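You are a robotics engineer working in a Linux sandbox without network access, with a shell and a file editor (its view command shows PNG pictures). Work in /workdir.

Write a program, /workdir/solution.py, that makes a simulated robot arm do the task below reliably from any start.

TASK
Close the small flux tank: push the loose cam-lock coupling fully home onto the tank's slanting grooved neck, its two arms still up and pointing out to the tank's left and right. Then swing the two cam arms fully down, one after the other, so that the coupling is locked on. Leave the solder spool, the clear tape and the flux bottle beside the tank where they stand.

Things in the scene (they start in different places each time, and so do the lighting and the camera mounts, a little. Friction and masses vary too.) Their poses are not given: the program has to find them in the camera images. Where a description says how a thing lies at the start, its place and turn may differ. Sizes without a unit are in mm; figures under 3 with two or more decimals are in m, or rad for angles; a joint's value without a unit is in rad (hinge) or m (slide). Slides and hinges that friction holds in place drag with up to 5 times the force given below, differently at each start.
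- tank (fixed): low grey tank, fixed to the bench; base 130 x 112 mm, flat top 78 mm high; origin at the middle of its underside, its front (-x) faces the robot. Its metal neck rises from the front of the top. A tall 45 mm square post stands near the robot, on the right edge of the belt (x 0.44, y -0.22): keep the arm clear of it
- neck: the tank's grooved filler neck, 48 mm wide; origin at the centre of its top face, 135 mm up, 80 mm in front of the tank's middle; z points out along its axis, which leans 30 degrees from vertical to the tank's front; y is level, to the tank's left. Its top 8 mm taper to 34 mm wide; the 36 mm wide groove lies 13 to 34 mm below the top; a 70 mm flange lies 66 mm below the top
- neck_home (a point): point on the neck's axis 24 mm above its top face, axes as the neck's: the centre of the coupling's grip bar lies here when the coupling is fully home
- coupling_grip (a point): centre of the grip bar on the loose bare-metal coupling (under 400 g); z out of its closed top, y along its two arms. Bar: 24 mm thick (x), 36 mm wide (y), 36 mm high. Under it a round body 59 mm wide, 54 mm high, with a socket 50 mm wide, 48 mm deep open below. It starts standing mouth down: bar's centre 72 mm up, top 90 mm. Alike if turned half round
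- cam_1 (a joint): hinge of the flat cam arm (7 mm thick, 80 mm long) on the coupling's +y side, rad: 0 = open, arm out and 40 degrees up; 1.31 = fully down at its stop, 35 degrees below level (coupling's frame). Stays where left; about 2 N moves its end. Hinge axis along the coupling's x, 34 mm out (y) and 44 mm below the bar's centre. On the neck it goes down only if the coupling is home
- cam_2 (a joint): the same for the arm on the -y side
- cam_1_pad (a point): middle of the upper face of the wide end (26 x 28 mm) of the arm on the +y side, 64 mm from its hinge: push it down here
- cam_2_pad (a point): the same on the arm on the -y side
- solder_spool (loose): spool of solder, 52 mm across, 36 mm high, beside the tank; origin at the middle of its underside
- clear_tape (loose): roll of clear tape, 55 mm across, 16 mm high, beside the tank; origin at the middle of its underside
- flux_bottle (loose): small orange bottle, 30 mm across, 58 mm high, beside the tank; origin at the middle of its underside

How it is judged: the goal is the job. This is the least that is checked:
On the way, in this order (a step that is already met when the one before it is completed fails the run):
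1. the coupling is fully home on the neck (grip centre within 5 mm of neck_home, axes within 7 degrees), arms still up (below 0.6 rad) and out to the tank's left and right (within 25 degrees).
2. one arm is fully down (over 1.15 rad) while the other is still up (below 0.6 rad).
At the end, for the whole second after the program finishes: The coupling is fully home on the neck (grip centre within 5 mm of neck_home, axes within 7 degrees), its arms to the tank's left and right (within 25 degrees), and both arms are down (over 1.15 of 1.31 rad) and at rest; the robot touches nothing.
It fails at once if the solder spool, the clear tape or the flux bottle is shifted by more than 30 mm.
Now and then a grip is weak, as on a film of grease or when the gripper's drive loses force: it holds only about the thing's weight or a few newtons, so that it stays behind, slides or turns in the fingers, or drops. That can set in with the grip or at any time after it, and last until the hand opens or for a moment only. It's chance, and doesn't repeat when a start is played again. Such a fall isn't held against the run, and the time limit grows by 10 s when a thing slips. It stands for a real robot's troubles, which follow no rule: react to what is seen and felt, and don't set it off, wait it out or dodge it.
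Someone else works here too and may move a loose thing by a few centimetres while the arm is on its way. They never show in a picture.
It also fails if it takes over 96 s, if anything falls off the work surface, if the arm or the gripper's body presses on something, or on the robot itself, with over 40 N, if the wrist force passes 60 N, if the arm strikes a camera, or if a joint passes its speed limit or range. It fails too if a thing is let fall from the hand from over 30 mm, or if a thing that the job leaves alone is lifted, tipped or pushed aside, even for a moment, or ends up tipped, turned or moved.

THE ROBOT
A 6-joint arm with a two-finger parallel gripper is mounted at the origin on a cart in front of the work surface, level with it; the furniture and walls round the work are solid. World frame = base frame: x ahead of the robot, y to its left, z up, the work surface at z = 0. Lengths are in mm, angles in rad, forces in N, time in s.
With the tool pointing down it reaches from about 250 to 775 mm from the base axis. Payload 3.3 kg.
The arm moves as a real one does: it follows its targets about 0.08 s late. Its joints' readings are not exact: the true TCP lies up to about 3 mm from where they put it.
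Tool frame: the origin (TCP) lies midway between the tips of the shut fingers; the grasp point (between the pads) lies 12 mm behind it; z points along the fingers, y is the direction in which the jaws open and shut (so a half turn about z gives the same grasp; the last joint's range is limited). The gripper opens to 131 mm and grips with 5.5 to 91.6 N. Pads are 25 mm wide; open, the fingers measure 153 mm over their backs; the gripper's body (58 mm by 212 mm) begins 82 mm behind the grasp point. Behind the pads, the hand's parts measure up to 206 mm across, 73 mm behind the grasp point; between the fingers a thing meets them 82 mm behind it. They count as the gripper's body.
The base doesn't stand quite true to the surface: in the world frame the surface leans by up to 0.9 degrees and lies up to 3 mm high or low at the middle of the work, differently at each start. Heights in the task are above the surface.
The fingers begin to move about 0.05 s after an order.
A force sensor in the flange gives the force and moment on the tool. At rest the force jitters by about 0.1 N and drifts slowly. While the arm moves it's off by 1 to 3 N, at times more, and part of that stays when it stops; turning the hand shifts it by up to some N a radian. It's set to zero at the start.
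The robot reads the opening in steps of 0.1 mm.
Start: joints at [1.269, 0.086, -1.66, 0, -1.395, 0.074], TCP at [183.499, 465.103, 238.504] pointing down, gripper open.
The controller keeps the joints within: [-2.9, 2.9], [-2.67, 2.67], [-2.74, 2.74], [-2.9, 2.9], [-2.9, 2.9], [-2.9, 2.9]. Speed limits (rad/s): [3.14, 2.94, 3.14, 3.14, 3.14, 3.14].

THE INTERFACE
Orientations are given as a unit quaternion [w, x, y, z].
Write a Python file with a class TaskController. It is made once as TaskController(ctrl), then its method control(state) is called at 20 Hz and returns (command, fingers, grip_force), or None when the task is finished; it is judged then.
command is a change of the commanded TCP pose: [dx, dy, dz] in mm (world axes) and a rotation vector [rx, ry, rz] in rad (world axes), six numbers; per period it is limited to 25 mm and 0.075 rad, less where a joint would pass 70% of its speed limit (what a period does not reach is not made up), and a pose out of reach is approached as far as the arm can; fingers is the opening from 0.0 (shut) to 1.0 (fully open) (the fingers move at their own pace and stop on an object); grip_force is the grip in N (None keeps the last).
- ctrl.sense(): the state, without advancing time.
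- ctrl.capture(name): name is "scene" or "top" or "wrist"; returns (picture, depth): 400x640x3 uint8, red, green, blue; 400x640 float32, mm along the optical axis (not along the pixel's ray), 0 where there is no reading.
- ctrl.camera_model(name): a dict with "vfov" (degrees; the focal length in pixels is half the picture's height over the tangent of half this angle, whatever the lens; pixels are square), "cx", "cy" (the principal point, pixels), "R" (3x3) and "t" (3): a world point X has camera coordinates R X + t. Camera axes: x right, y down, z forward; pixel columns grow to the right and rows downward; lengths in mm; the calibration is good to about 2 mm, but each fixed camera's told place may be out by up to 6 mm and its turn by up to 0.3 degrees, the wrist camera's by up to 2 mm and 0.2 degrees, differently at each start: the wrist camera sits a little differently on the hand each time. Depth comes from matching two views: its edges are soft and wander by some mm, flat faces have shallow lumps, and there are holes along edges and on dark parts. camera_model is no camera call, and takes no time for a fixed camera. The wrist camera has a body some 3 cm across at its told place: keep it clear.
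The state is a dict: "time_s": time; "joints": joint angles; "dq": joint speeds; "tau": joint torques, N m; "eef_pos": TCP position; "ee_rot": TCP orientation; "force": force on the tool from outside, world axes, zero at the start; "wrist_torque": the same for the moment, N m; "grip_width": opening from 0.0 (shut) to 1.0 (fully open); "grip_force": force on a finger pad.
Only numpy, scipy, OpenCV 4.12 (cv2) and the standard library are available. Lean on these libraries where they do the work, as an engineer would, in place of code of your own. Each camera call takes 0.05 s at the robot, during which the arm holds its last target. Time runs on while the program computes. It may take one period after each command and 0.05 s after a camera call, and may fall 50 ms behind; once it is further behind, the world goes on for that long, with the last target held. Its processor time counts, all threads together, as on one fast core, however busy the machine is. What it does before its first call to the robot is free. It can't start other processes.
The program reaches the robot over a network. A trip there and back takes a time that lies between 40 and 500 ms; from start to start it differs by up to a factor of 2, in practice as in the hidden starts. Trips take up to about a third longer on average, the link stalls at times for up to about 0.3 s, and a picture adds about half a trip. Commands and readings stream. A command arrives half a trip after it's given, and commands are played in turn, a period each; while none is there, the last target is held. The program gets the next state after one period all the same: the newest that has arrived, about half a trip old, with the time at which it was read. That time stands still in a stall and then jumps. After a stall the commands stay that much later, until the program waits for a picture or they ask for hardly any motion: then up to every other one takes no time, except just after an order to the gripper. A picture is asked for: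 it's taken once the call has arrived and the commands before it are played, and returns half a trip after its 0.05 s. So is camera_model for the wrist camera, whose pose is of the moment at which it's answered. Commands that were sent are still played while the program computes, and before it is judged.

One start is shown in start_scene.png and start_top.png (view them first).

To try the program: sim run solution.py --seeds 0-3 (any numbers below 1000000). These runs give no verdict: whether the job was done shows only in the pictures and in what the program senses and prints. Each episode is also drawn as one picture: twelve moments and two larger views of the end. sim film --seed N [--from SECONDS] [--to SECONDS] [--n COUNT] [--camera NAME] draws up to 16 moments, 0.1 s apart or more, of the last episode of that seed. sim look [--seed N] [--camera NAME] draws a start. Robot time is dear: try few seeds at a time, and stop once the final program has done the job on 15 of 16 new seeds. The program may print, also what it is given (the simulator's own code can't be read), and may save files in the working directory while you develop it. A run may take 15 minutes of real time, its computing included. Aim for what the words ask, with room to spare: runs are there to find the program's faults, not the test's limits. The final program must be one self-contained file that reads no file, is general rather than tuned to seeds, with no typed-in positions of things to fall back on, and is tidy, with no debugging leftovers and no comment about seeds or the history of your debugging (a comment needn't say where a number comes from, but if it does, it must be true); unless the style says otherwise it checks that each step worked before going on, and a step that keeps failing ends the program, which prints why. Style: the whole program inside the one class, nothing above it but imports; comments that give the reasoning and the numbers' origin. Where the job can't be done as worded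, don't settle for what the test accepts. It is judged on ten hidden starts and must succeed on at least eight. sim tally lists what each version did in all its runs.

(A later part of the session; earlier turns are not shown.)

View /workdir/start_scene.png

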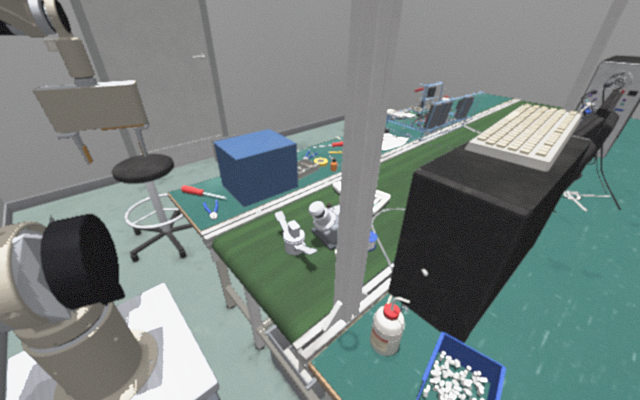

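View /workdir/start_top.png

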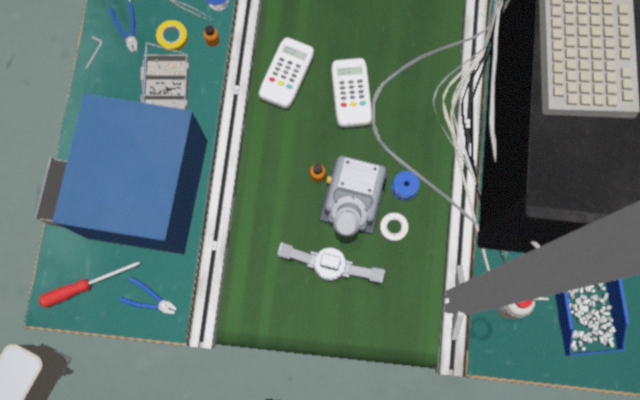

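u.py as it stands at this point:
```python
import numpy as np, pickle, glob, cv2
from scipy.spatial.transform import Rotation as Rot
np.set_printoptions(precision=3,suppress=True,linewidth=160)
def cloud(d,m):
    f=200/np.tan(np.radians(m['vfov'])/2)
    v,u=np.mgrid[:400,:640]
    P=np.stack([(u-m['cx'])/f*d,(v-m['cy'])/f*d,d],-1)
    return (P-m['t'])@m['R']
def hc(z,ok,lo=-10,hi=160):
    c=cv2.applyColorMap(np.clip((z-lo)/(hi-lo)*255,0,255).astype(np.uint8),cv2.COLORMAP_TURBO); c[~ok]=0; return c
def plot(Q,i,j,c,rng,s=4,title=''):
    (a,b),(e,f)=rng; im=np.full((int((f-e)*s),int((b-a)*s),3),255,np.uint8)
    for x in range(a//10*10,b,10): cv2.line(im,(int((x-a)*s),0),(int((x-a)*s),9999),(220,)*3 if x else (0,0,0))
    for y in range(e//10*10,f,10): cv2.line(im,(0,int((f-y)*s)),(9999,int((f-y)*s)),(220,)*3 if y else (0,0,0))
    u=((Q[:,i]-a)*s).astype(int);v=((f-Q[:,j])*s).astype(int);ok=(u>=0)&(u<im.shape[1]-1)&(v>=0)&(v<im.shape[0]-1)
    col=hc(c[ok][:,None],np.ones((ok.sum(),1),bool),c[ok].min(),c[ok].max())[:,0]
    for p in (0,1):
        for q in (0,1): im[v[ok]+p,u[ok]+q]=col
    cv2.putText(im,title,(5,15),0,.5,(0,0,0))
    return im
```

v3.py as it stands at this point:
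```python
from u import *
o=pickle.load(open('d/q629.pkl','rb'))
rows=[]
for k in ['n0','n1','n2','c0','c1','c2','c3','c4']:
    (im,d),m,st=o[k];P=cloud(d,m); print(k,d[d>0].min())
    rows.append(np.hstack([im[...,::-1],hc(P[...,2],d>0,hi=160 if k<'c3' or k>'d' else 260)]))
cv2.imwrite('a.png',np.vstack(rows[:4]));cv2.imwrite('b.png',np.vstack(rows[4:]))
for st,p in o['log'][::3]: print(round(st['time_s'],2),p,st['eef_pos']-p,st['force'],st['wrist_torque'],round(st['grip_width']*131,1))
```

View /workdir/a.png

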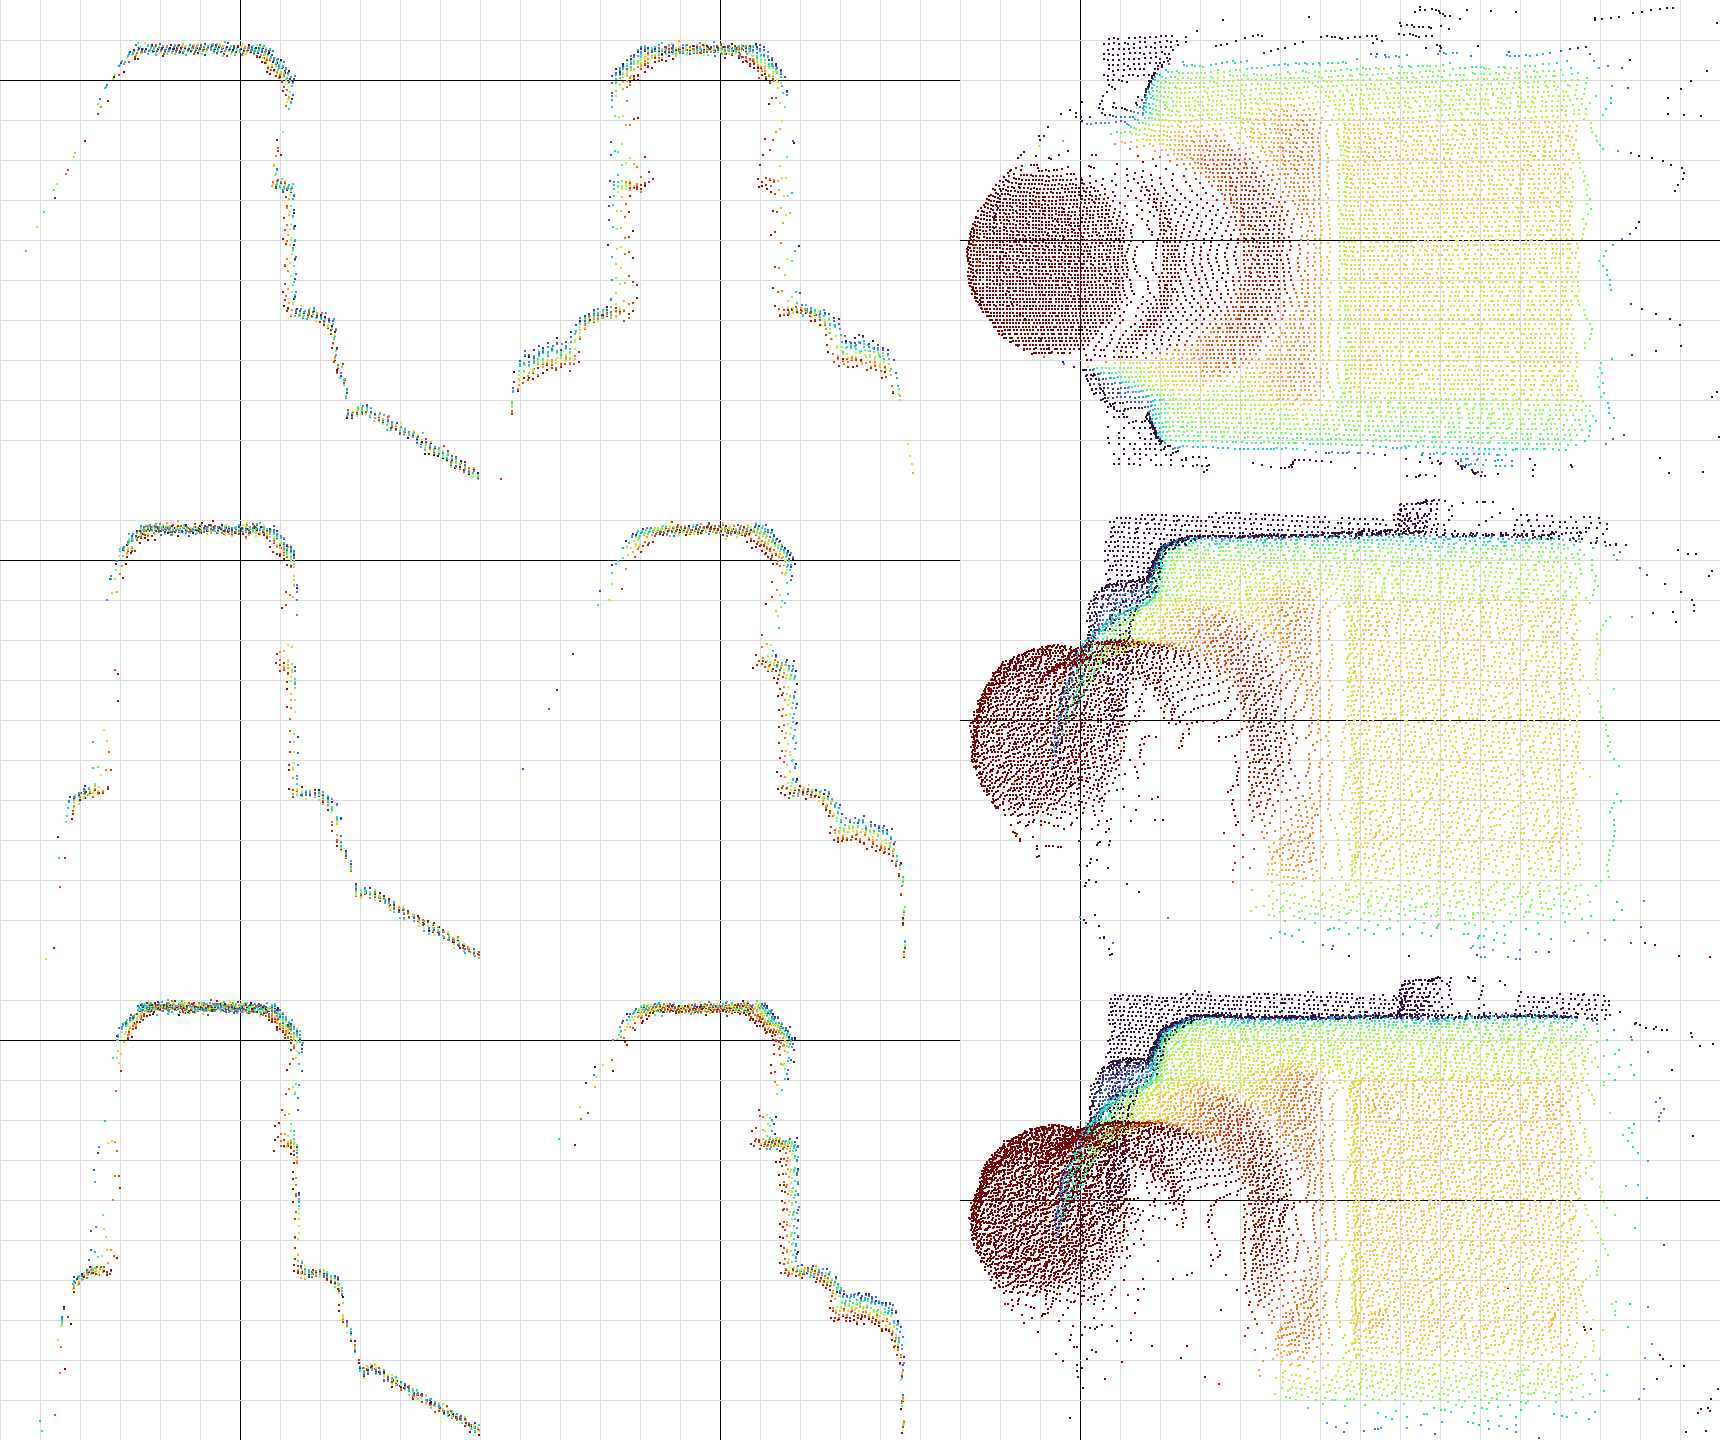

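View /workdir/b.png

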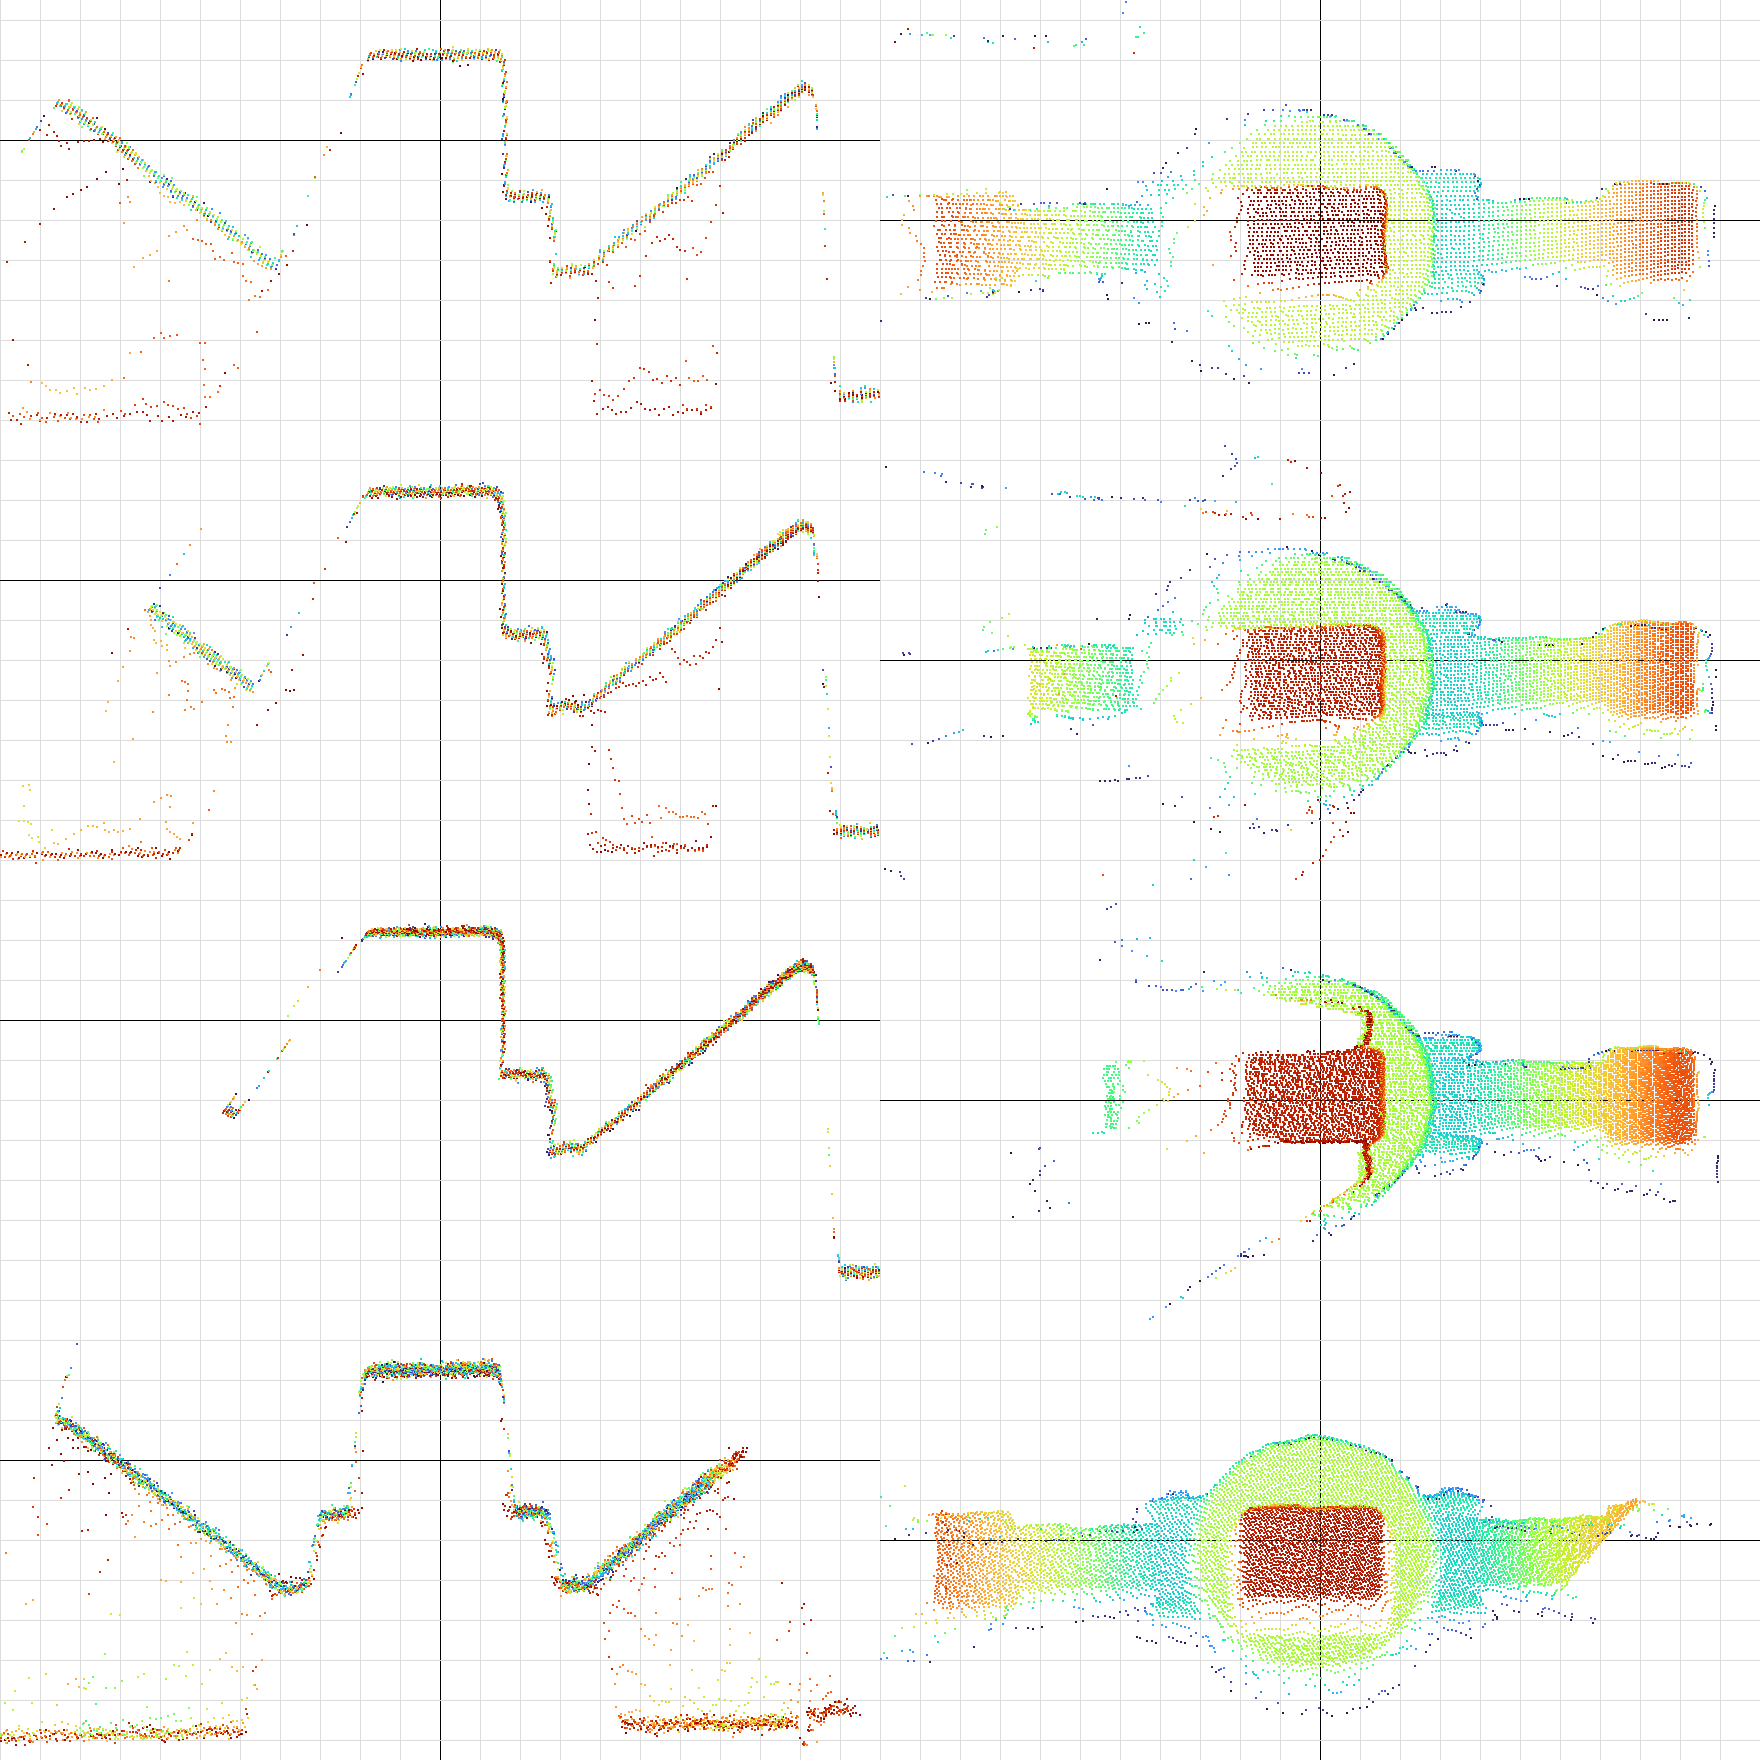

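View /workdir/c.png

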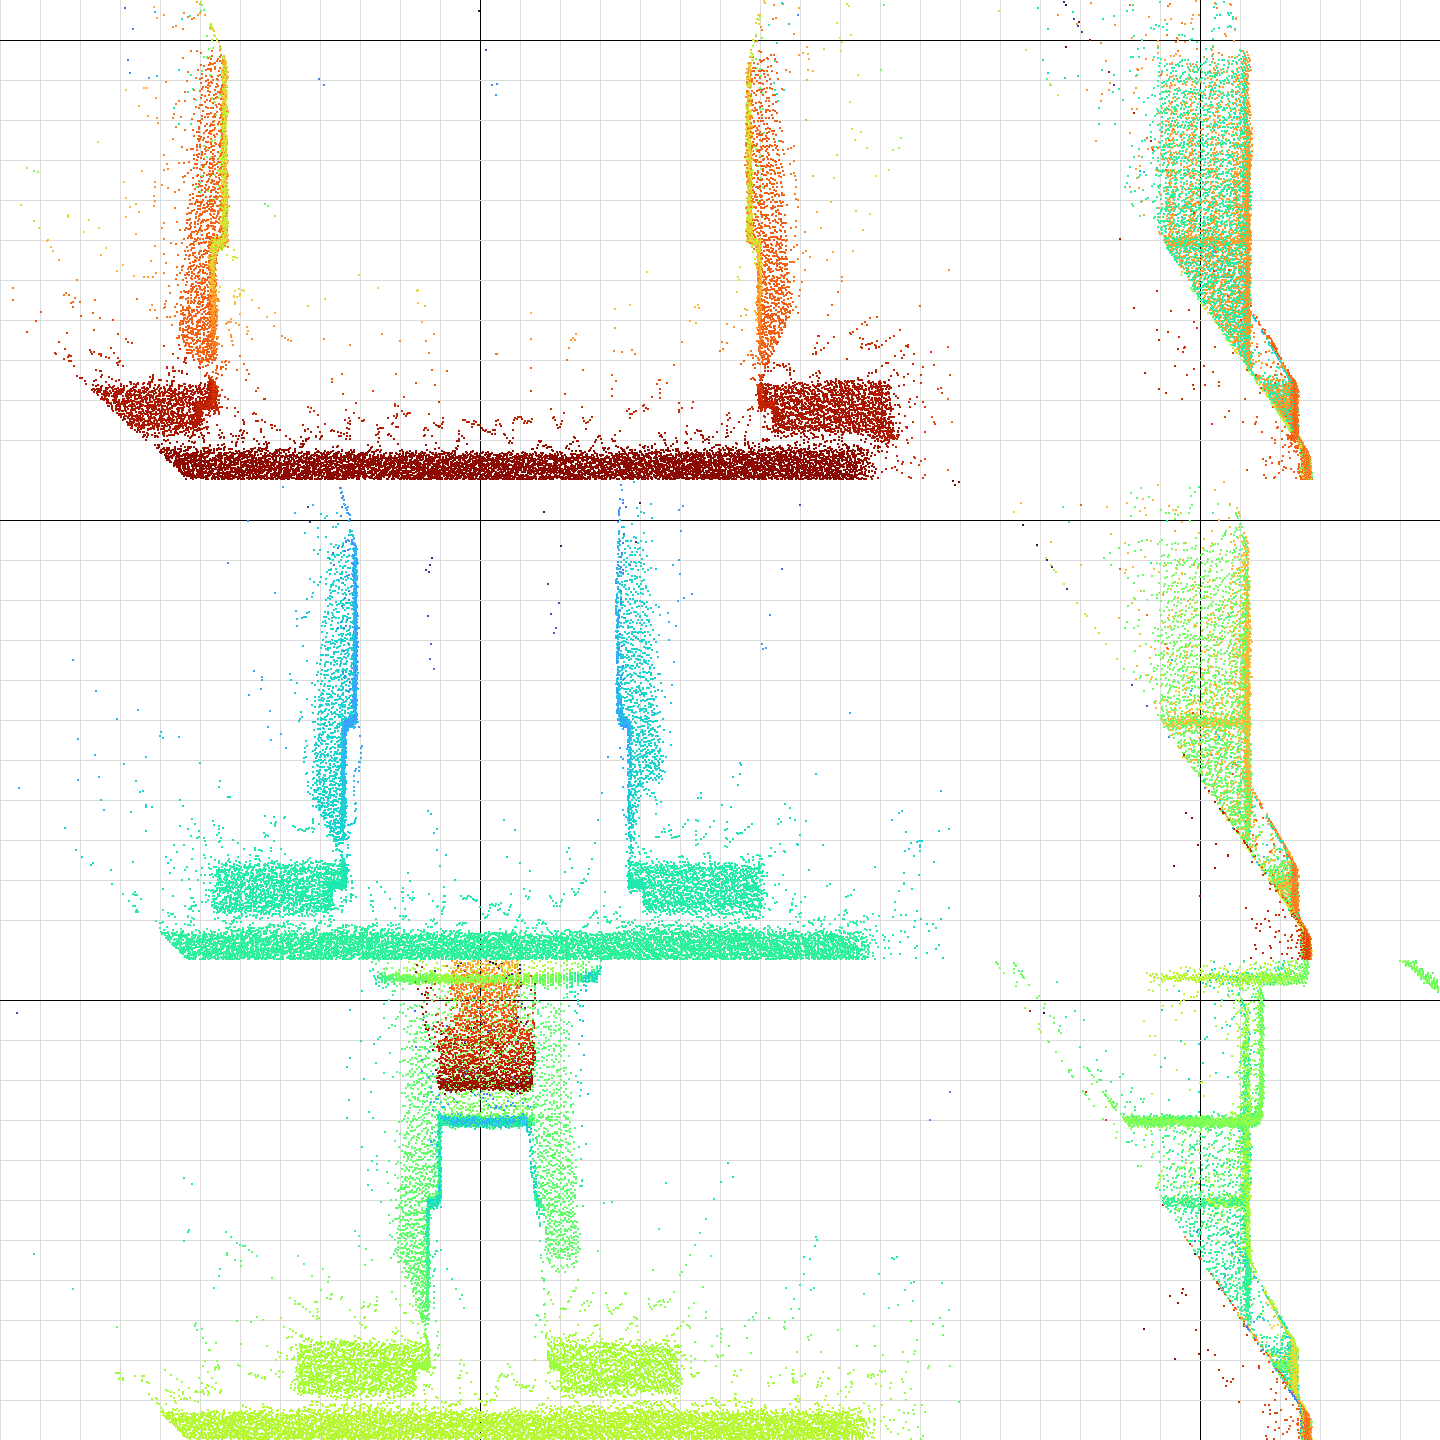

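```bash
cd /workdir; cat > solution.py <<'E'
import cv2
import numpy as np
from scipy import ndimage
from scipy.optimize import least_squares
from scipy.spatial.transform import Rotation


class TaskController:
    """Puts the cam-lock coupling on the tank's neck and swings its arms down."""

    PERIOD = 0.05
    FULL_OPENING = 131.0
    UP = np.array([0.0, 0.0, 1.0])

    NECK_LEAN = np.radians(30)
    NECK_HEIGHT = 135.0
    HOME = 24.0
    MOUTH = 72.0
    BAR_THICKNESS = 24.0
    HINGE_Y, HINGE_Z = 34.0, -44.0
    ARM_RISE = np.radians(40)
    ARM_STOP = 1.31
    POST = np.array([440.0, -220.0])

    GRASP_TURN = Rotation.from_matrix([[0, 1, 0], [1, 0, 0], [0, 0, -1]])
    GRASP_DEPTH = 14.0
    APPROACH_OPENING = 54.0
    GRIP = 60.0

    def __init__(self, ctrl):
        self.ctrl = ctrl
        self.state = None
        self.pos = self.rot = None
        self.opening, self.grip = self.FULL_OPENING, self.GRIP
        self.neck_pos = self.neck_rot = None
        self.steps = self.job()

    def control(self, state):
        self.state = state
        try:
            command = next(self.steps, None)
        except RuntimeError as reason:
            print(f"Giving up: {reason}")
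            return None
        if command is None:
            return None
        return command, self.opening / self.FULL_OPENING, self.grip

    # ------------------------------------------------------------------ the job

    def job(self):
        self.adopt_pose()
        points, grey = self.cloud("top")
        self.find_tank(points)
        spot = self.metal_clusters(points[grey])[0].mean(axis=0)
        yield from self.measure_neck()
        pos, rot, arms = yield from self.find_coupling(spot)
        ok = yield from self.pick(pos, rot, arms)
        if not ok:
            raise RuntimeError("pick")
        yield from self.carry()
        ok = yield from self.insert()
        if not ok:
            raise RuntimeError("insert")
        pos, rot, arms = yield from self.inspect((0, 0))
        for i, side in enumerate((1, -1)):
            yield from self.push_arm(pos, rot, side, arms[i])
            arms[i] = self.ARM_STOP
            pos, rot, arms = yield from self.inspect(arms)

    def measure_neck(self):
        self.opening = self.APPROACH_OPENING
        view = self.on_axis(75)
        bearing = np.arctan2(view[1], view[0])
        start = np.arctan2(self.pos[1], self.pos[0])
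        mid = (bearing + start) / 2
        via = np.array([450 * np.cos(mid), 450 * np.sin(mid), 320.0])
        yield from self.move(view, self.neck_rot * self.GRASP_TURN, speed=300, via=via)
        points, _ = self.cloud("wrist")
        self.fit_neck(points)

    def find_coupling(self, spot):
        view = np.r_[spot[:2], 200.0]
        yield from self.move(view, self.GRASP_TURN)
        points, grey = self.cloud("wrist")
        for cluster in self.metal_clusters(points[grey])[:2]:
            found = self.recognise(cluster)
            if found:
                return found
        raise RuntimeError("no coupling")

    def pick(self, pos, rot, arms):
        self.opening = self.APPROACH_OPENING
        yield from self.move(pos + rot.apply([0, 0, 40]), rot * self.GRASP_TURN)
        found = self.fit_coupling(self.cloud("wrist")[0], pos, rot, arms)
        if not found:
            return False
        pos, rot, arms = found
        yield from self.move(pos + rot.apply([0, 0, -self.GRASP_DEPTH]), rot * self.GRASP_TURN, speed=70)
        yield from self.set_fingers(0)
        yield from self.move(self.pos + 15 * self.UP, self.rot, speed=40)
        return self.in_hand() is not None

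    def carry(self):
        goal = self.on_axis(self.MOUTH - self.GRASP_DEPTH + 14)
        yield from self.glide(np.r_[self.pos[:2], goal[2] + 20], self.rot, 150)
        yield from self.move(goal, self.neck_rot * self.GRASP_TURN, speed=150, via=self.on_axis(105))

    def in_hand(self):
        tcp, turn = self.measured()
        found = self.fit_coupling(self.cloud("wrist")[0], tcp + turn.apply([0, 0, -self.GRASP_DEPTH]),
                                  turn * self.GRASP_TURN, (0, 0))
        if not found:
            return None
        return turn.inv().apply(found[0] - tcp), turn.inv() * found[1]

    def insert(self):
        held = self.in_hand()
        if held is None:
            return False
        turn = self.neck_rot * held[1].inv()
        offset = turn.apply(held[0])
        yield from self.move(self.on_axis(self.MOUTH + 1) - offset, turn, speed=40)
        zero = yield from self.mean_force()
        yield from self.feel([self.on_axis(self.HOME - 6) - offset], zero, 20, yielding=True)
        yield from self.wait(0.5)
        yield from self.set_fingers(self.APPROACH_OPENING)
        return True

    def inspect(self, arms):
        axis = self.neck_rot.apply(self.UP)
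        view = self.on_axis(125) + self.neck_rot.apply([0, -25, 0])
        via = self.pos + axis * ((view - self.pos) @ axis)
        self.opening = self.APPROACH_OPENING
        yield from self.move(view, self.neck_rot * self.GRASP_TURN, via=via)
        return self.fit_coupling(self.cloud("wrist")[0], self.on_axis(self.HOME), self.neck_rot, arms)

    def push_arm(self, pos, rot, side, angle):
        turn = rot * self.GRASP_TURN

        def tip(a):
            rise = self.ARM_RISE - a
            radius = 72 if rise > 0 else 47 - 25 * rise
            y = self.HINGE_Y + radius * np.cos(rise) - 3.5 * np.sin(rise) - 12.5 * np.sign(rise)
            z = self.HINGE_Z + radius * np.sin(rise) + 3.5 * np.cos(rise)
            return pos + rot.apply([0, side * y, z])

        self.opening = 0
        start = tip(angle) + rot.apply([0, 0, 6])
        yield from self.move(start, turn, via=start + rot.apply([0, 0, 60]))
        zero = yield from self.mean_force()
        yield from self.feel([tip(a) for a in np.linspace(angle, self.ARM_STOP + 0.15, 25)], zero, 20, lead=4)
        yield from self.glide(self.pos + rot.apply([0, 0, 25]), self.rot, 100)

    # ------------------------------------------------------------------ motion

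    def on_axis(self, height):
        return self.neck_pos + self.neck_rot.apply([0, 0, height])

    def measured(self):
        return (np.array(self.state["eef_pos"]),
                Rotation.from_quat(self.state["ee_rot"], scalar_first=True))

    def width(self):
        return self.state["grip_width"] * self.FULL_OPENING

    def adopt_pose(self):
        self.pos, self.rot = self.measured()

    def step_to(self, pos, rot):
        command = np.r_[pos - self.pos, (rot * self.rot.inv()).as_rotvec()]
        self.pos, self.rot = pos, rot
        return command

    def wait(self, seconds):
        for _ in range(round(seconds / self.PERIOD)):
            yield np.zeros(6)

    def glide(self, pos, rot, speed, via=None):
        start, start_rot = self.pos, self.rot
        via = (start + pos) / 2 if via is None else via
        spin = (rot * start_rot.inv()).as_rotvec()
        length = np.linalg.norm(via - start) + np.linalg.norm(pos - via)
        seconds = max(length / speed, np.linalg.norm(spin) / 0.7, np.sqrt(6 * length / 1000), 0.2)
        for u in np.linspace(0, 1, int(seconds / self.PERIOD) + 2)[1:]:
            s = u * u * (3 - 2 * u)
            yield self.step_to((1 - s) ** 2 * start + 2 * s * (1 - s) * via + s * s * pos,
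                               Rotation.from_rotvec(s * spin) * start_rot)

    def until_steady(self, read, tolerance, arrived, patience):
        anchor, since = read(), self.state["time_s"]
        deadline = since + patience
        while self.state["time_s"] < deadline:
            yield np.zeros(6)
            if np.linalg.norm(read() - anchor) > tolerance:
                anchor, since = read(), self.state["time_s"]
            elif self.state["time_s"] - since > 0.12 and arrived():
                return True
        return False

    def move(self, pos, rot, speed=200, via=None):
        for _ in range(3):
            yield from self.glide(pos, rot, speed, via)
            arrived = yield from self.until_steady(
                lambda: self.measured()[0], 0.2,
                lambda: np.linalg.norm(self.measured()[0] - pos) < 4, 1.5)
            self.adopt_pose()
            if arrived:
                return
            via = None
        raise RuntimeError("the arm does not reach its target")

    def set_fingers(self, opening):
        before, self.opening = self.width(), opening
        yield from self.until_steady(self.width, 0.3, lambda: abs(self.width() - before) > 3, 1.5)

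    def mean_force(self):
        readings = []
        for _ in range(4):
            yield np.zeros(6)
            readings.append(self.state["force"])
        return np.mean(readings, axis=0)

    def feel(self, waypoints, zero, limit, lead=2.5, yielding=False):
        axis = self.neck_rot.apply(self.UP)
        give = np.zeros(3)
        on_path = self.pos
        for goal in waypoints:
            stuck = 0
            while (gap := np.linalg.norm(goal - on_path)) > 0.3:
                force = self.state["force"] - zero
                if force @ axis > limit or np.linalg.norm(force) > 1.6 * limit or stuck > 30:
                    return True
                sideways = force - axis * (force @ axis)
                size = np.linalg.norm(sideways)
                if yielding and size > 2.5:
                    give = give + 0.006 * sideways * (1 - 2.5 / size)
                ahead = (self.measured()[0] - self.pos) @ axis
                stride = np.clip(lead + max(force @ axis, 0) / 25 - ahead, 0, min(gap, lead / 6))
                stuck = stuck + 1 if stride < 0.02 else 0
                on_path = on_path + (goal - on_path) * stride / gap
                yield self.step_to(on_path + give, self.rot)
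        return False

    # ------------------------------------------------------------------ vision

    def cloud(self, camera):
        picture, depth = self.ctrl.capture(camera)
        model = self.ctrl.camera_model(camera)
        focal = depth.shape[0] / 2 / np.tan(np.radians(model["vfov"]) / 2)
        filled = cv2.medianBlur(depth, 3)
        jump = cv2.morphologyEx(filled, cv2.MORPH_GRADIENT, np.ones((3, 3), np.uint8))
        rows, cols = np.nonzero((depth > 0) & (jump < 12 * depth / focal))
        z = depth[rows, cols]
        seen = np.c_[(cols - model["cx"]) * z / focal, (rows - model["cy"]) * z / focal, z]
        points = (seen - model["t"]) @ model["R"]
        hsv = cv2.cvtColor(picture, cv2.COLOR_RGB2HSV)[rows, cols]
        tcp, turn = self.measured()
        x, y, z = ((points - tcp) @ turn.as_matrix()).T
        beside = np.abs(y) - self.width() / 2
        fingers = (z < 3) & (np.abs(x) < 16) & (beside > -3) & (beside < 18)
        hand = (z < -62) & (np.abs(x) < 40) & (np.abs(y) < 120)
        keep = ~fingers & ~hand & (points[:, 2] > -25) & (np.hypot(*points[:, :2].T) < 900)
        return points[keep], ((hsv[:, 1] < 70) & (hsv[:, 2] > 50))[keep]

    @staticmethod
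    def thin(points, count):
        if len(points) <= count:
            return points
        return points[np.random.default_rng(0).choice(len(points), count, replace=False)]

    @staticmethod
    def clusters(points, cell=5.0):
        if not len(points):
            return []
        cells = tuple(((points[:, :2] - points[:, :2].min(axis=0)) / cell).astype(int).T)
        grid = np.zeros([c.max() + 1 for c in cells], bool)
        grid[cells] = True
        labels = ndimage.label(grid, np.ones((3, 3)))[0][cells]
        counts = np.bincount(labels)
        return [points[labels == k] for k in np.argsort(-counts) if counts[k] >= 100]

    def fit_surface(self, points, centre):
        near = points[(np.linalg.norm(points[:, :2] - centre[:2], axis=1) < 200) & (points[:, 2] < 20)]
        near = self.thin(near, 2000)
        basis = np.c_[near[:, :2] - centre[:2], np.ones(len(near))]
        a, b, height = least_squares(lambda c: basis @ c - near[:, 2], [0, 0, np.median(near[:, 2])],
                                     loss="cauchy").x
        return height, Rotation.from_rotvec([b, -a, 0])

    def find_tank(self, points):
        best = 0
        for blob in self.clusters(points[points[:, 2] > 112]):
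            top = np.percentile(blob[:, 2], 98)
            if not (125 < top < 162 and np.ptp(blob[:, :2], axis=0).max() < 80):
                continue
            centre = blob[blob[:, 2] > top - 20].mean(axis=0)
            offsets = points - centre
            lid = offsets[(np.abs(offsets[:, 2] + self.NECK_HEIGHT - 78) < 9)
                          & (np.linalg.norm(offsets[:, :2], axis=1) < 150) & (offsets[:, 0] > 0)]
            for patch in self.clusters(lid)[:1]:
                if len(patch) > best:
                    best = len(patch)
                    x, y, _ = patch.mean(axis=0)
                    self.neck_pos = centre
                    self.neck_rot = Rotation.from_euler("ZY", [np.arctan2(y, x), -self.NECK_LEAN])
        if not best:
            raise RuntimeError("the tank is not in the top camera's picture")

    @staticmethod
    def box(*overshoots):
        d = np.array(overshoots)
        return np.sqrt((np.maximum(d, 0) ** 2).sum(axis=0)) + np.minimum(d.max(axis=0), 0)

    def neck_distance(self, local):
        r, z = np.hypot(local[:, 0], local[:, 1]), local[:, 2]
        taper = ((r - 17) * 8 + z * 7) / np.hypot(8, 7)
        tube = np.maximum(self.box(r - 24, z), taper)
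        groove = self.box(18 - r, np.abs(z + 23.5) - 10.5)
        return np.minimum(np.maximum(tube, -groove), self.box(r - 35, z + 66))

    def tank_distance(self, points):
        local = self.neck_rot.inv().apply(points - self.neck_pos)
        x, y, z = (Rotation.from_euler("Y", -self.NECK_LEAN).apply(local) + [-80, 0, self.NECK_HEIGHT]).T
        body = self.box(np.abs(x) - 65, np.abs(y) - 56, z - 78)
        return np.minimum(self.neck_distance(local), body), z

    def fit_neck(self, points):
        _, lean = self.fit_surface(points, self.neck_pos)
        x = np.r_[self.neck_pos, self.neck_rot.as_euler("ZYX")[0]]

        def frame(x):
            return lean * Rotation.from_euler("ZY", [x[3], -self.NECK_LEAN])

        for margin, scale in ((16, 3.0), (4, 0.7)):
            local = frame(x).inv().apply(points - x[:3])
            near = points[(np.hypot(*local[:, :2].T) < 28 + margin) & (local[:, 2] > -72 + margin)
                          & (local[:, 2] < margin)]
            if len(near) < 300:
                return False
            near = self.thin(near, 3000)
            fit = least_squares(lambda x: self.neck_distance(frame(x).inv().apply(near - x[:3])), x,
                                loss="cauchy", f_scale=scale, x_scale=[1, 1, 1, 0.03], max_nfev=30)
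            x = fit.x
        self.quality = np.mean(np.abs(fit.fun) < 1.5)
        if self.quality < 0.7:
            return False
        self.neck_pos, self.neck_rot = x[:3], frame(x)
        return True

    def loose(self, points, margin):
        distance, height = self.tank_distance(points)
        return points[(distance > margin) & (height > 20)]

    def metal_clusters(self, points):
        found = []
        for blob in self.clusters(self.loose(points, 8)):
            top = np.percentile(blob[:, 2], 98) - self.neck_pos[2] + self.NECK_HEIGHT
            if 45 < top < 220 and 50 < np.linalg.norm(np.ptp(blob[:, :2], axis=0)) < 260:
                found.append(blob)
        return found

    def arm_distance(self, local, side, angle):
        rise = self.ARM_RISE - angle
        x, y, z = np.abs(local[:, 0]), side * local[:, 1] - self.HINGE_Y, local[:, 2] - self.HINGE_Z
        along, across = y * np.cos(rise) + z * np.sin(rise), z * np.cos(rise) - y * np.sin(rise)
        return self.box(x - np.interp(along, [48, 52], [8.5, 13]), np.abs(along - 39) - 39, np.abs(across) - 3.5)

    def coupling_distances(self, local, arms):
        x, y, z = np.abs(local[:, 0]), np.abs(local[:, 1]), local[:, 2]
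        return np.array([self.box(x - 12, y - 18, np.abs(z) - 18),
                         self.box(np.hypot(x, y) - 29.5, np.abs(z + 45) - 27),
                         self.box(x - 15, y - 41, np.abs(z - self.HINGE_Z) - 8),
                         self.arm_distance(local, 1, arms[0]),
                         self.arm_distance(local, -1, arms[1])])

    def fit_coupling(self, points, pos, rot, arms):
        points = self.loose(points[np.linalg.norm(points - pos, axis=1) < 150], 3)
        x = np.r_[pos, 0, 0, 0, arms]

        def distances(x, points):
            return self.coupling_distances((points - x[:3]) @ (rot * Rotation.from_rotvec(x[3:6])).as_matrix(), x[6:])

        for margin, scale, count in ((25, 4.0, 400), (8, 0.8, 1500)):
            near = points[distances(x, points).min(axis=0) < margin]
            if len(near) < 300:
                return None
            near = self.thin(near, count)
            x = least_squares(lambda x: np.r_[distances(x, near).min(axis=0), x[6:] - arms], x, loss="cauchy",
                              f_scale=scale, x_scale=[1] * 3 + [0.02] * 5, max_nfev=25, ftol=1e-4).x
        on_part = np.abs(distances(x, near)) < 2
        self.quality = on_part.any(axis=0).mean(), on_part.mean(axis=1)
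        if on_part.any(axis=0).mean() < 0.85 or on_part[:2].mean(axis=1).min() < 0.06:
            return None
        return x[:3], rot * Rotation.from_rotvec(x[3:6]), x[6:]

    def recognise(self, cluster):
        centre = cluster.mean(axis=0)
        span = np.linalg.eigh(np.cov(cluster[:, :2].T))[1][:, 1]
        yaw = np.arctan(-span[0] / span[1])
        for tilt in np.radians([0, 90, -90, 45, -45, 135, -135]):
            rot = Rotation.from_euler("ZY", [yaw, tilt])
            found = self.fit_coupling(cluster, centre - 15 * self.UP + rot.apply([0, 0, 28]), rot, (0, 0))
            if found:
                return found
        return None
E
cat > devtail.py <<'E'


import pickle as _pk, time as _tm, inspect as _in
np.set_printoptions(precision=2, suppress=True, linewidth=200)
_Base = TaskController
def _fmt(r):
    if isinstance(r, Rotation): return 'R' + str(r.as_euler('ZYX', degrees=True))
    if isinstance(r, (tuple, list)): return '(' + ', '.join(_fmt(a) for a in r[:4]) + ')'
    if isinstance(r, float): return '%.2f' % r
    return str(r)
class TaskController(_Base):
    def __init__(s, ctrl):
        s.log = []; s.shots = []; s.phase = ''; s.quality = None
        class C:
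            def capture(c, n):
                r = ctrl.capture(n); s.shots.append([n, r, None, s.state]); return r
            def camera_model(c, n):
                r = ctrl.camera_model(n); s.shots[-1][2] = r; return r
            def sense(c): return ctrl.sense()
        super().__init__(C())
    def control(s, st):
        try: r = super().control(st)
        except Exception:
            import traceback; print(traceback.format_exc()); r = None
        s.log.append((st, s.pos, s.phase, s.opening))
        if r is None:
            n = 'x' if s.neck_pos is None else '%d_%d' % tuple(s.neck_pos[:2])
            print('log', n)
            _pk.dump((s.log, s.shots, s.neck_pos, s.neck_rot), open(f'/workdir/d/r{n}.pkl', 'wb'))
        return s.tamper(r) if r is not None else r
    def tamper(s, r): return r
def _wrap(name):
    f = getattr(_Base, name, None)
    if f is None: return
    def rep(s, r):
        e = ''
        if name == 'inspect' and r: e = _fmt((s.neck_rot.inv().apply(r[0] - s.on_axis(24)), s.neck_rot.inv() * r[1]))
        if name in ('fit_neck', 'find_tank'): e = _fmt((s.neck_pos, s.neck_rot))
        if name in ('fit_neck', 'fit_coupling'): e += _fmt(s.quality)
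        if name == 'feel': e = _fmt((s.neck_rot.inv().apply(s.state['eef_pos'] - s.on_axis(24)), s.neck_rot.inv().apply(s.state['force'])))
        if name == 'in_hand': e = _fmt((s.width(), s.state['grip_force']))
        print('%.1f' % s.state['time_s'], name, _fmt(r if name != 'inspect' or not r else r[2]), e)
    if _in.isgeneratorfunction(f):
        def g(s, *a, **k):
            old = s.phase; s.phase += '/' + name
            r = yield from f(s, *a, **k); s.phase = old; rep(s, r); return r
    else:
        def g(s, *a, **k):
            r = f(s, *a, **k); rep(s, r); return r
    setattr(TaskController, name, g)
for _n in 'find_tank fit_neck find_coupling pick in_hand insert inspect feel stand_up put_down reseat raise_arm'.split(): _wrap(_n)
E
(cat solution.py devtail.py; echo "_wrap('fit_coupling')") > dev.py
cat > off.py <<'E'
from u import *
import dev,time
class C:
    def capture(s,n): return s.o[0]
    def camera_model(s,n): return s.o[1]
c=C();t=dev.TaskController(c)
for f in sorted(glob.glob('d/p*.pkl')):
    o=pickle.load(open(f,'rb'));c.o=o['top'];t.state=o['st'];p,g=t.cloud('top');t.find_tank(p);print([(len(b),b.mean(0)) for b in t.metal_clusters(p[g])])
o=pickle.load(open('d/q629.pkl','rb'))
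def L(k): c.o=o[k];t.state=o[k][2];return t.cloud(k)
for k in ['n0','n1','n2']:
    t.find_tank(L('top')[0]);t.fit_neck(L(k)[0])
for k in ['n1','c0','c1','c2']:
    t0=time.time();p,g=L(k);t.recognise(t.metal_clusters(p[g])[0]);print(time.time()-t0)
for k in ['c2','c3','c4']:
    L(k);t.in_hand()
E
python3 off.py
```

```text
0.0 find_tank None ([628.56  39.62 136.82], R[-19.61 -30.     0.  ])
[(1318, array([508.57, 147.75,  61.14])), (893, array([553.99, 552.49, 154.75]))]
0.0 find_tank None ([621.55 -18.97 131.06], R[ -3.18 -30.     0.  ])
[(1385, array([471.96,  17.56,  49.82])), (791, array([548.77, 550.08, 144.55]))]
0.0 find_tank None ([574.53  95.94 137.15], R[-18.97 -30.     0.  ])
[(1324, array([431.81, 159.65,  58.12])), (765, array([553.95, 554.12, 155.62]))]
0.0 find_tank None ([618.25  95.85 128.91], R[  9.79 -30.    -0.  ])
[(1366, array([541.04,  66.6 ,  53.33])), (794, array([544.81, 561.78, 145.74])), (190, array([ 392.12, -208.67,   34.27]))]
0.0 find_tank None ([589.97  92.75 130.38], R[-10.04 -30.    -0.  ])
[(1368, array([491.83, -17.52,  50.65])), (759, array([551.04, 551.59, 149.39])), (171, array([ 427.74, -317.64,   72.68]))]
0.0 find_tank None ([541.49 157.18 129.23], R[-19.05 -30.    -0.  ])
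[(1541, array([441.35, 154.76,  52.62])), (817, array([545.21, 555.77, 144.08]))]
0.8 find_tank None ([629.37  39.01 137.17], R[-19.78 -30.     0.  ])
5.2 fit_neck True ([615.59  38.89 136.33], R[-20.52 -29.72   1.03])0.98
0.8 find_tank None ([629.37  39.01 137.17], R[-19.78 -30.     0.  ])
8.3 fit_neck True ([617.14  38.66 137.16], R[-20.66 -29.44   0.82])0.97
0.8 find_tank None ([629.37  39.01 137.17], R[-19.78 -30.     0.  ])
9.8 fit_neck True ([617.43  38.34 137.88], R[-20.54 -29.48   0.84])0.98
8.3 fit_coupling ([506.28 147.55  76.52], R[ 8.68 -0.56  1.31], [ 0.03 -0.1 ]) (0.90, [0.25 0.29 0.09 0.19 0.15])
0.12754487991333008
12.2 fit_coupling ([507.32 149.18  75.5 ], R[5.93 0.55 1.05], [-0.09  0.  ]) (0.89, [0.32 0.37 0.07 0.22 0.  ])
0.11139655113220215
13.6 fit_coupling None (0.59, [0.35 0.19 0.05 0.07 0.04])
13.6 fit_coupling None (0.45, [0.03 0.17 0.18 0.09 0.03])
13.6 fit_coupling None (0.49, [0.   0.2  0.17 0.08 0.08])
13.6 fit_coupling None (0.45, [0.06 0.15 0.13 0.11 0.05])
13.6 fit_coupling None (0.45, [0.13 0.15 0.05 0.07 0.08])
13.6 fit_coupling None (0.56, [0.08 0.18 0.15 0.16 0.07])
13.6 fit_coupling None (0.65, [0.14 0.23 0.25 0.12 0.08])
0.7133133411407471
16.5 fit_coupling None (0.49, [0.15 0.15 0.06 0.1  0.08])
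16.5 fit_coupling None (0.58, [0.05 0.26 0.09 0.05 0.18])
16.5 fit_coupling None (0.46, [0.04 0.17 0.2  0.12 0.  ])
16.5 fit_coupling None (0.44, [0.15 0.16 0.07 0.09 0.01])
16.5 fit_coupling None (0.47, [0.08 0.15 0.1  0.17 0.02])
16.5 fit_coupling None (0.57, [0.1  0.26 0.11 0.   0.19])
16.5 fit_coupling None (0.67, [0.17 0.23 0.22 0.14 0.08])
1.0286505222320557
16.5 fit_coupling ([510.62 149.02  76.08], R[ 8.81 -0.22  1.28], [0.01 0.02]) (0.99, [0.33 0.27 0.07 0.38 0.01])
16.5 in_hand ([ -2.83   0.93 -12.26], R[  89.3     0.25 -178.77]) (23.78, 40.00)
19.0 fit_coupling ([510.86 149.1  224.82], R[ 8.87 -0.17  1.21], [0.01 0.  ]) (0.98, [0.32 0.27 0.06 0.38 0.01])
19.0 in_hand ([ -2.75   0.86 -12.21], R[  89.24    0.15 -178.84]) (23.78, 40.00)
21.4 fit_coupling ([583.97  53.36 220.8 ], R[-19.48 -30.13   0.92], [0.02 0.01]) (0.98, [0.32 0.27 0.07 0.37 0.01])
21.4 in_hand ([ -2.8    0.93 -12.29], R[  89.25    0.08 -178.75]) (23.78, 40.00)
```

```bash
cd /workdir; python3 - <<'E'
s=open('solution.py').read()
s=s.replace('''        for margin, scale, count in ((25, 4.0, 400), (8, 0.8, 1500)):''','''        for margin, loss, scale, count in ((30, "soft_l1", 3.0, 400), (8, "cauchy", 1.5, 1500)):''')
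s=s.replace('''x[6:] - arms], x, loss="cauchy",''','''x[6:] - arms], x, loss=loss,''')
s=s.replace('''x = np.r_[pos, 0, 0, 0, arms]''','''x = np.r_[np.zeros(6), arms]''').replace("(points - x[:3]) @ (rot","(points - pos - x[:3]) @ (rot").replace("return x[:3], rot *","return pos + x[:3], rot *")
a=s.index("    def recognise")
s=s[:a]+'''    def recognise(self, cluster, points):
        outline = np.unique(np.round(cluster[:, :2] / 4), axis=0) * 4
        middle = outline[np.argmax(KDTree(outline).query_ball_point(outline, 32, return_length=True))]
        top = np.percentile(cluster[np.linalg.norm(cluster[:, :2] - middle, axis=1) < 32, 2], 97)
        span = np.linalg.eigh(np.cov(outline.T))[1][:, 1]
        yaw = np.arctan(-span[0] / span[1])
        for tilt in np.radians([0, 90, -90, 45, -45, 135, -135]):
            rot = Rotation.from_euler("ZY", [yaw, tilt])
            body = np.r_[middle, top - 30 - 33 * max(np.cos(tilt), 0)]
            found = self.fit_coupling(points, body + rot.apply([0, 0, 45]), rot, (0, 0))
            if found:
                return found
        return None
'''
s=s.replace("self.recognise(cluster)","self.recognise(cluster, points)").replace("from scipy.spatial.transform","from scipy.spatial import KDTree\nfrom scipy.spatial.transform")
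open('solution.py','w').write(s)
E
sed -i 's/\[0\]);print(time/[0],p);print(time/' off.py
(cat solution.py devtail.py; echo "_wrap('fit_coupling')") > dev.py; python3 off.py | tail -n +19; sim run dev.py --seeds 1
```

```text
8.3 fit_coupling ([505.59 148.97  76.66], R[ 7.21 -0.22  1.08], [0.01 0.02]) (0.97, [0.24 0.3  0.09 0.19 0.22])
0.13155245780944824
12.2 fit_coupling ([504.88 148.89  75.53], R[ 6.05 -0.02  1.4 ], [ 0.02 -0.09]) (0.91, [0.23 0.29 0.07 0.24 0.15])
0.17508959770202637
13.6 fit_coupling ([506.94 148.57  76.28], R[ 9.23 -0.12  1.26], [ 0.01 -0.17]) (0.95, [0.29 0.31 0.05 0.28 0.07])
0.17218255996704102
16.5 fit_coupling ([510.64 149.04  76.07], R[ 8.8  -0.14  1.34], [ 0.02 -0.26]) (0.99, [0.33 0.27 0.07 0.38 0.01])
0.167100191116333
16.5 fit_coupling ([510.64 149.04  76.07], R[ 8.82 -0.15  1.34], [0.02 0.02]) (0.99, [0.33 0.27 0.07 0.38 0.01])
16.5 in_hand ([ -2.81   0.95 -12.25], R[  89.29    0.19 -178.72]) (23.78, 40.00)
19.0 fit_coupling ([510.87 149.1  224.81], R[ 8.9  -0.14  1.35], [0.01 0.  ]) (0.98, [0.32 0.27 0.06 0.38 0.01])
19.0 in_hand ([ -2.75   0.86 -12.2 ], R[  89.22    0.12 -178.7 ]) (23.78, 40.00)
21.4 fit_coupling ([583.97  53.36 220.79], R[-19.5  -30.11   1.01], [0.02 0.01]) (0.98, [0.32 0.27 0.07 0.37 0.01])
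21.4 in_hand ([ -2.8    0.93 -12.28], R[  89.27    0.06 -178.67]) (23.78, 40.00)
seed 1: ran (74.38 s, 0.37 s of it while the program computed)
  peaks (forces smoothed over 0.04 s; joint_speed as a share of its limit): {'wrist_N': 49.43, 'joint_speed': 0.39}
  printed:
    0.0 find_tank None ([618.25  95.85 128.91], R[  9.79 -30.    -0.  ])
    3.4 fit_neck True ([612.93  84.47 133.08], R[  8.69 -29.11   0.56])0.97
    6.5 fit_coupling ([541.14  56.12  72.71], R[-18.81   0.7    0.16], [ 0.05 -0.06]) (0.86, [0.24 0.29 0.06 0.18 0.17])
    6.5 find_coupling ([541.14  56.12  72.71], R[-18.81   0.7    0.16], [ 0.05 -0.06]) 
    9.2 fit_coupling ([543.68  56.11  73.26], R[-18.8    0.56  -0.03], [0.05 0.05]) (0.91, [0.27 0.29 0.06 0.21 0.13])
    13.3 fit_coupling ([543.25  55.85  88.88], R[-17.56   0.32   0.35], [0.05 0.04]) (0.88, [0.32 0.26 0.07 0.29 0.  ])
    13.3 in_hand ([ -0.84  -0.76 -13.79], R[  88.79    0.14 -179.68]) (23.78, 59.97)
    13.3 pick True 
    17.2 fit_coupling ([571.89  76.29 207.45], R[  7.09 -28.93   1.57], [0.05 0.04]) (0.88, [0.31 0.27 0.07 0.28 0.  ])
    17.2 in_hand ([ -1.04  -1.   -12.87], R[  91.4    -0.21 -179.75]) (23.66, 59.97)
    36.1 feel True ([  2.23   0.86 -13.44], [-10.78   1.2   28.25])
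    37.5 insert True 
    39.0 fit_coupling ([602.31  83.34 154.68], R[  8.54 -28.81   0.74], [0.04 0.05]) (0.90, [0.23 0.26 0.07 0.2  0.22])
    39.0 inspect [0.04 0.05] ([1.19 0.72 0.05], R[-0.14  0.29  0.11])
    52.8 feel False ([  0.79 101.17 -83.32], [ 0.66 -0.38  9.17])
    55.6 fit_coupling ([601.48  82.93 154.08], R[ 10.04 -28.87   0.2 ], [1.31 0.05]) (0.97, [0.25 0.28 0.09 0.17 0.24])
    55.6 inspect [1.31 0.05] ([ 0.12  0.44 -0.04], R[1.17 0.24 0.3 ])
    69.7 feel False ([  1.59 -98.86 -83.77], [ 0.75 -0.92  5.59])
    71.9 fit_coupling ([600.59  81.82 153.47], R[  9.52 -29.36   0.53], [1.31 1.31]) (0.97, [0.26 0.35 0.1  0.2  0.11])
    71.9 inspect [1.31 1.31] ([-1.09 -0.52 -0.05], R[ 0.72 -0.25  0.37])
    log 612_84
seed 1 drawn, picture: /workdir/pics/film_8_1.png
1 run
```

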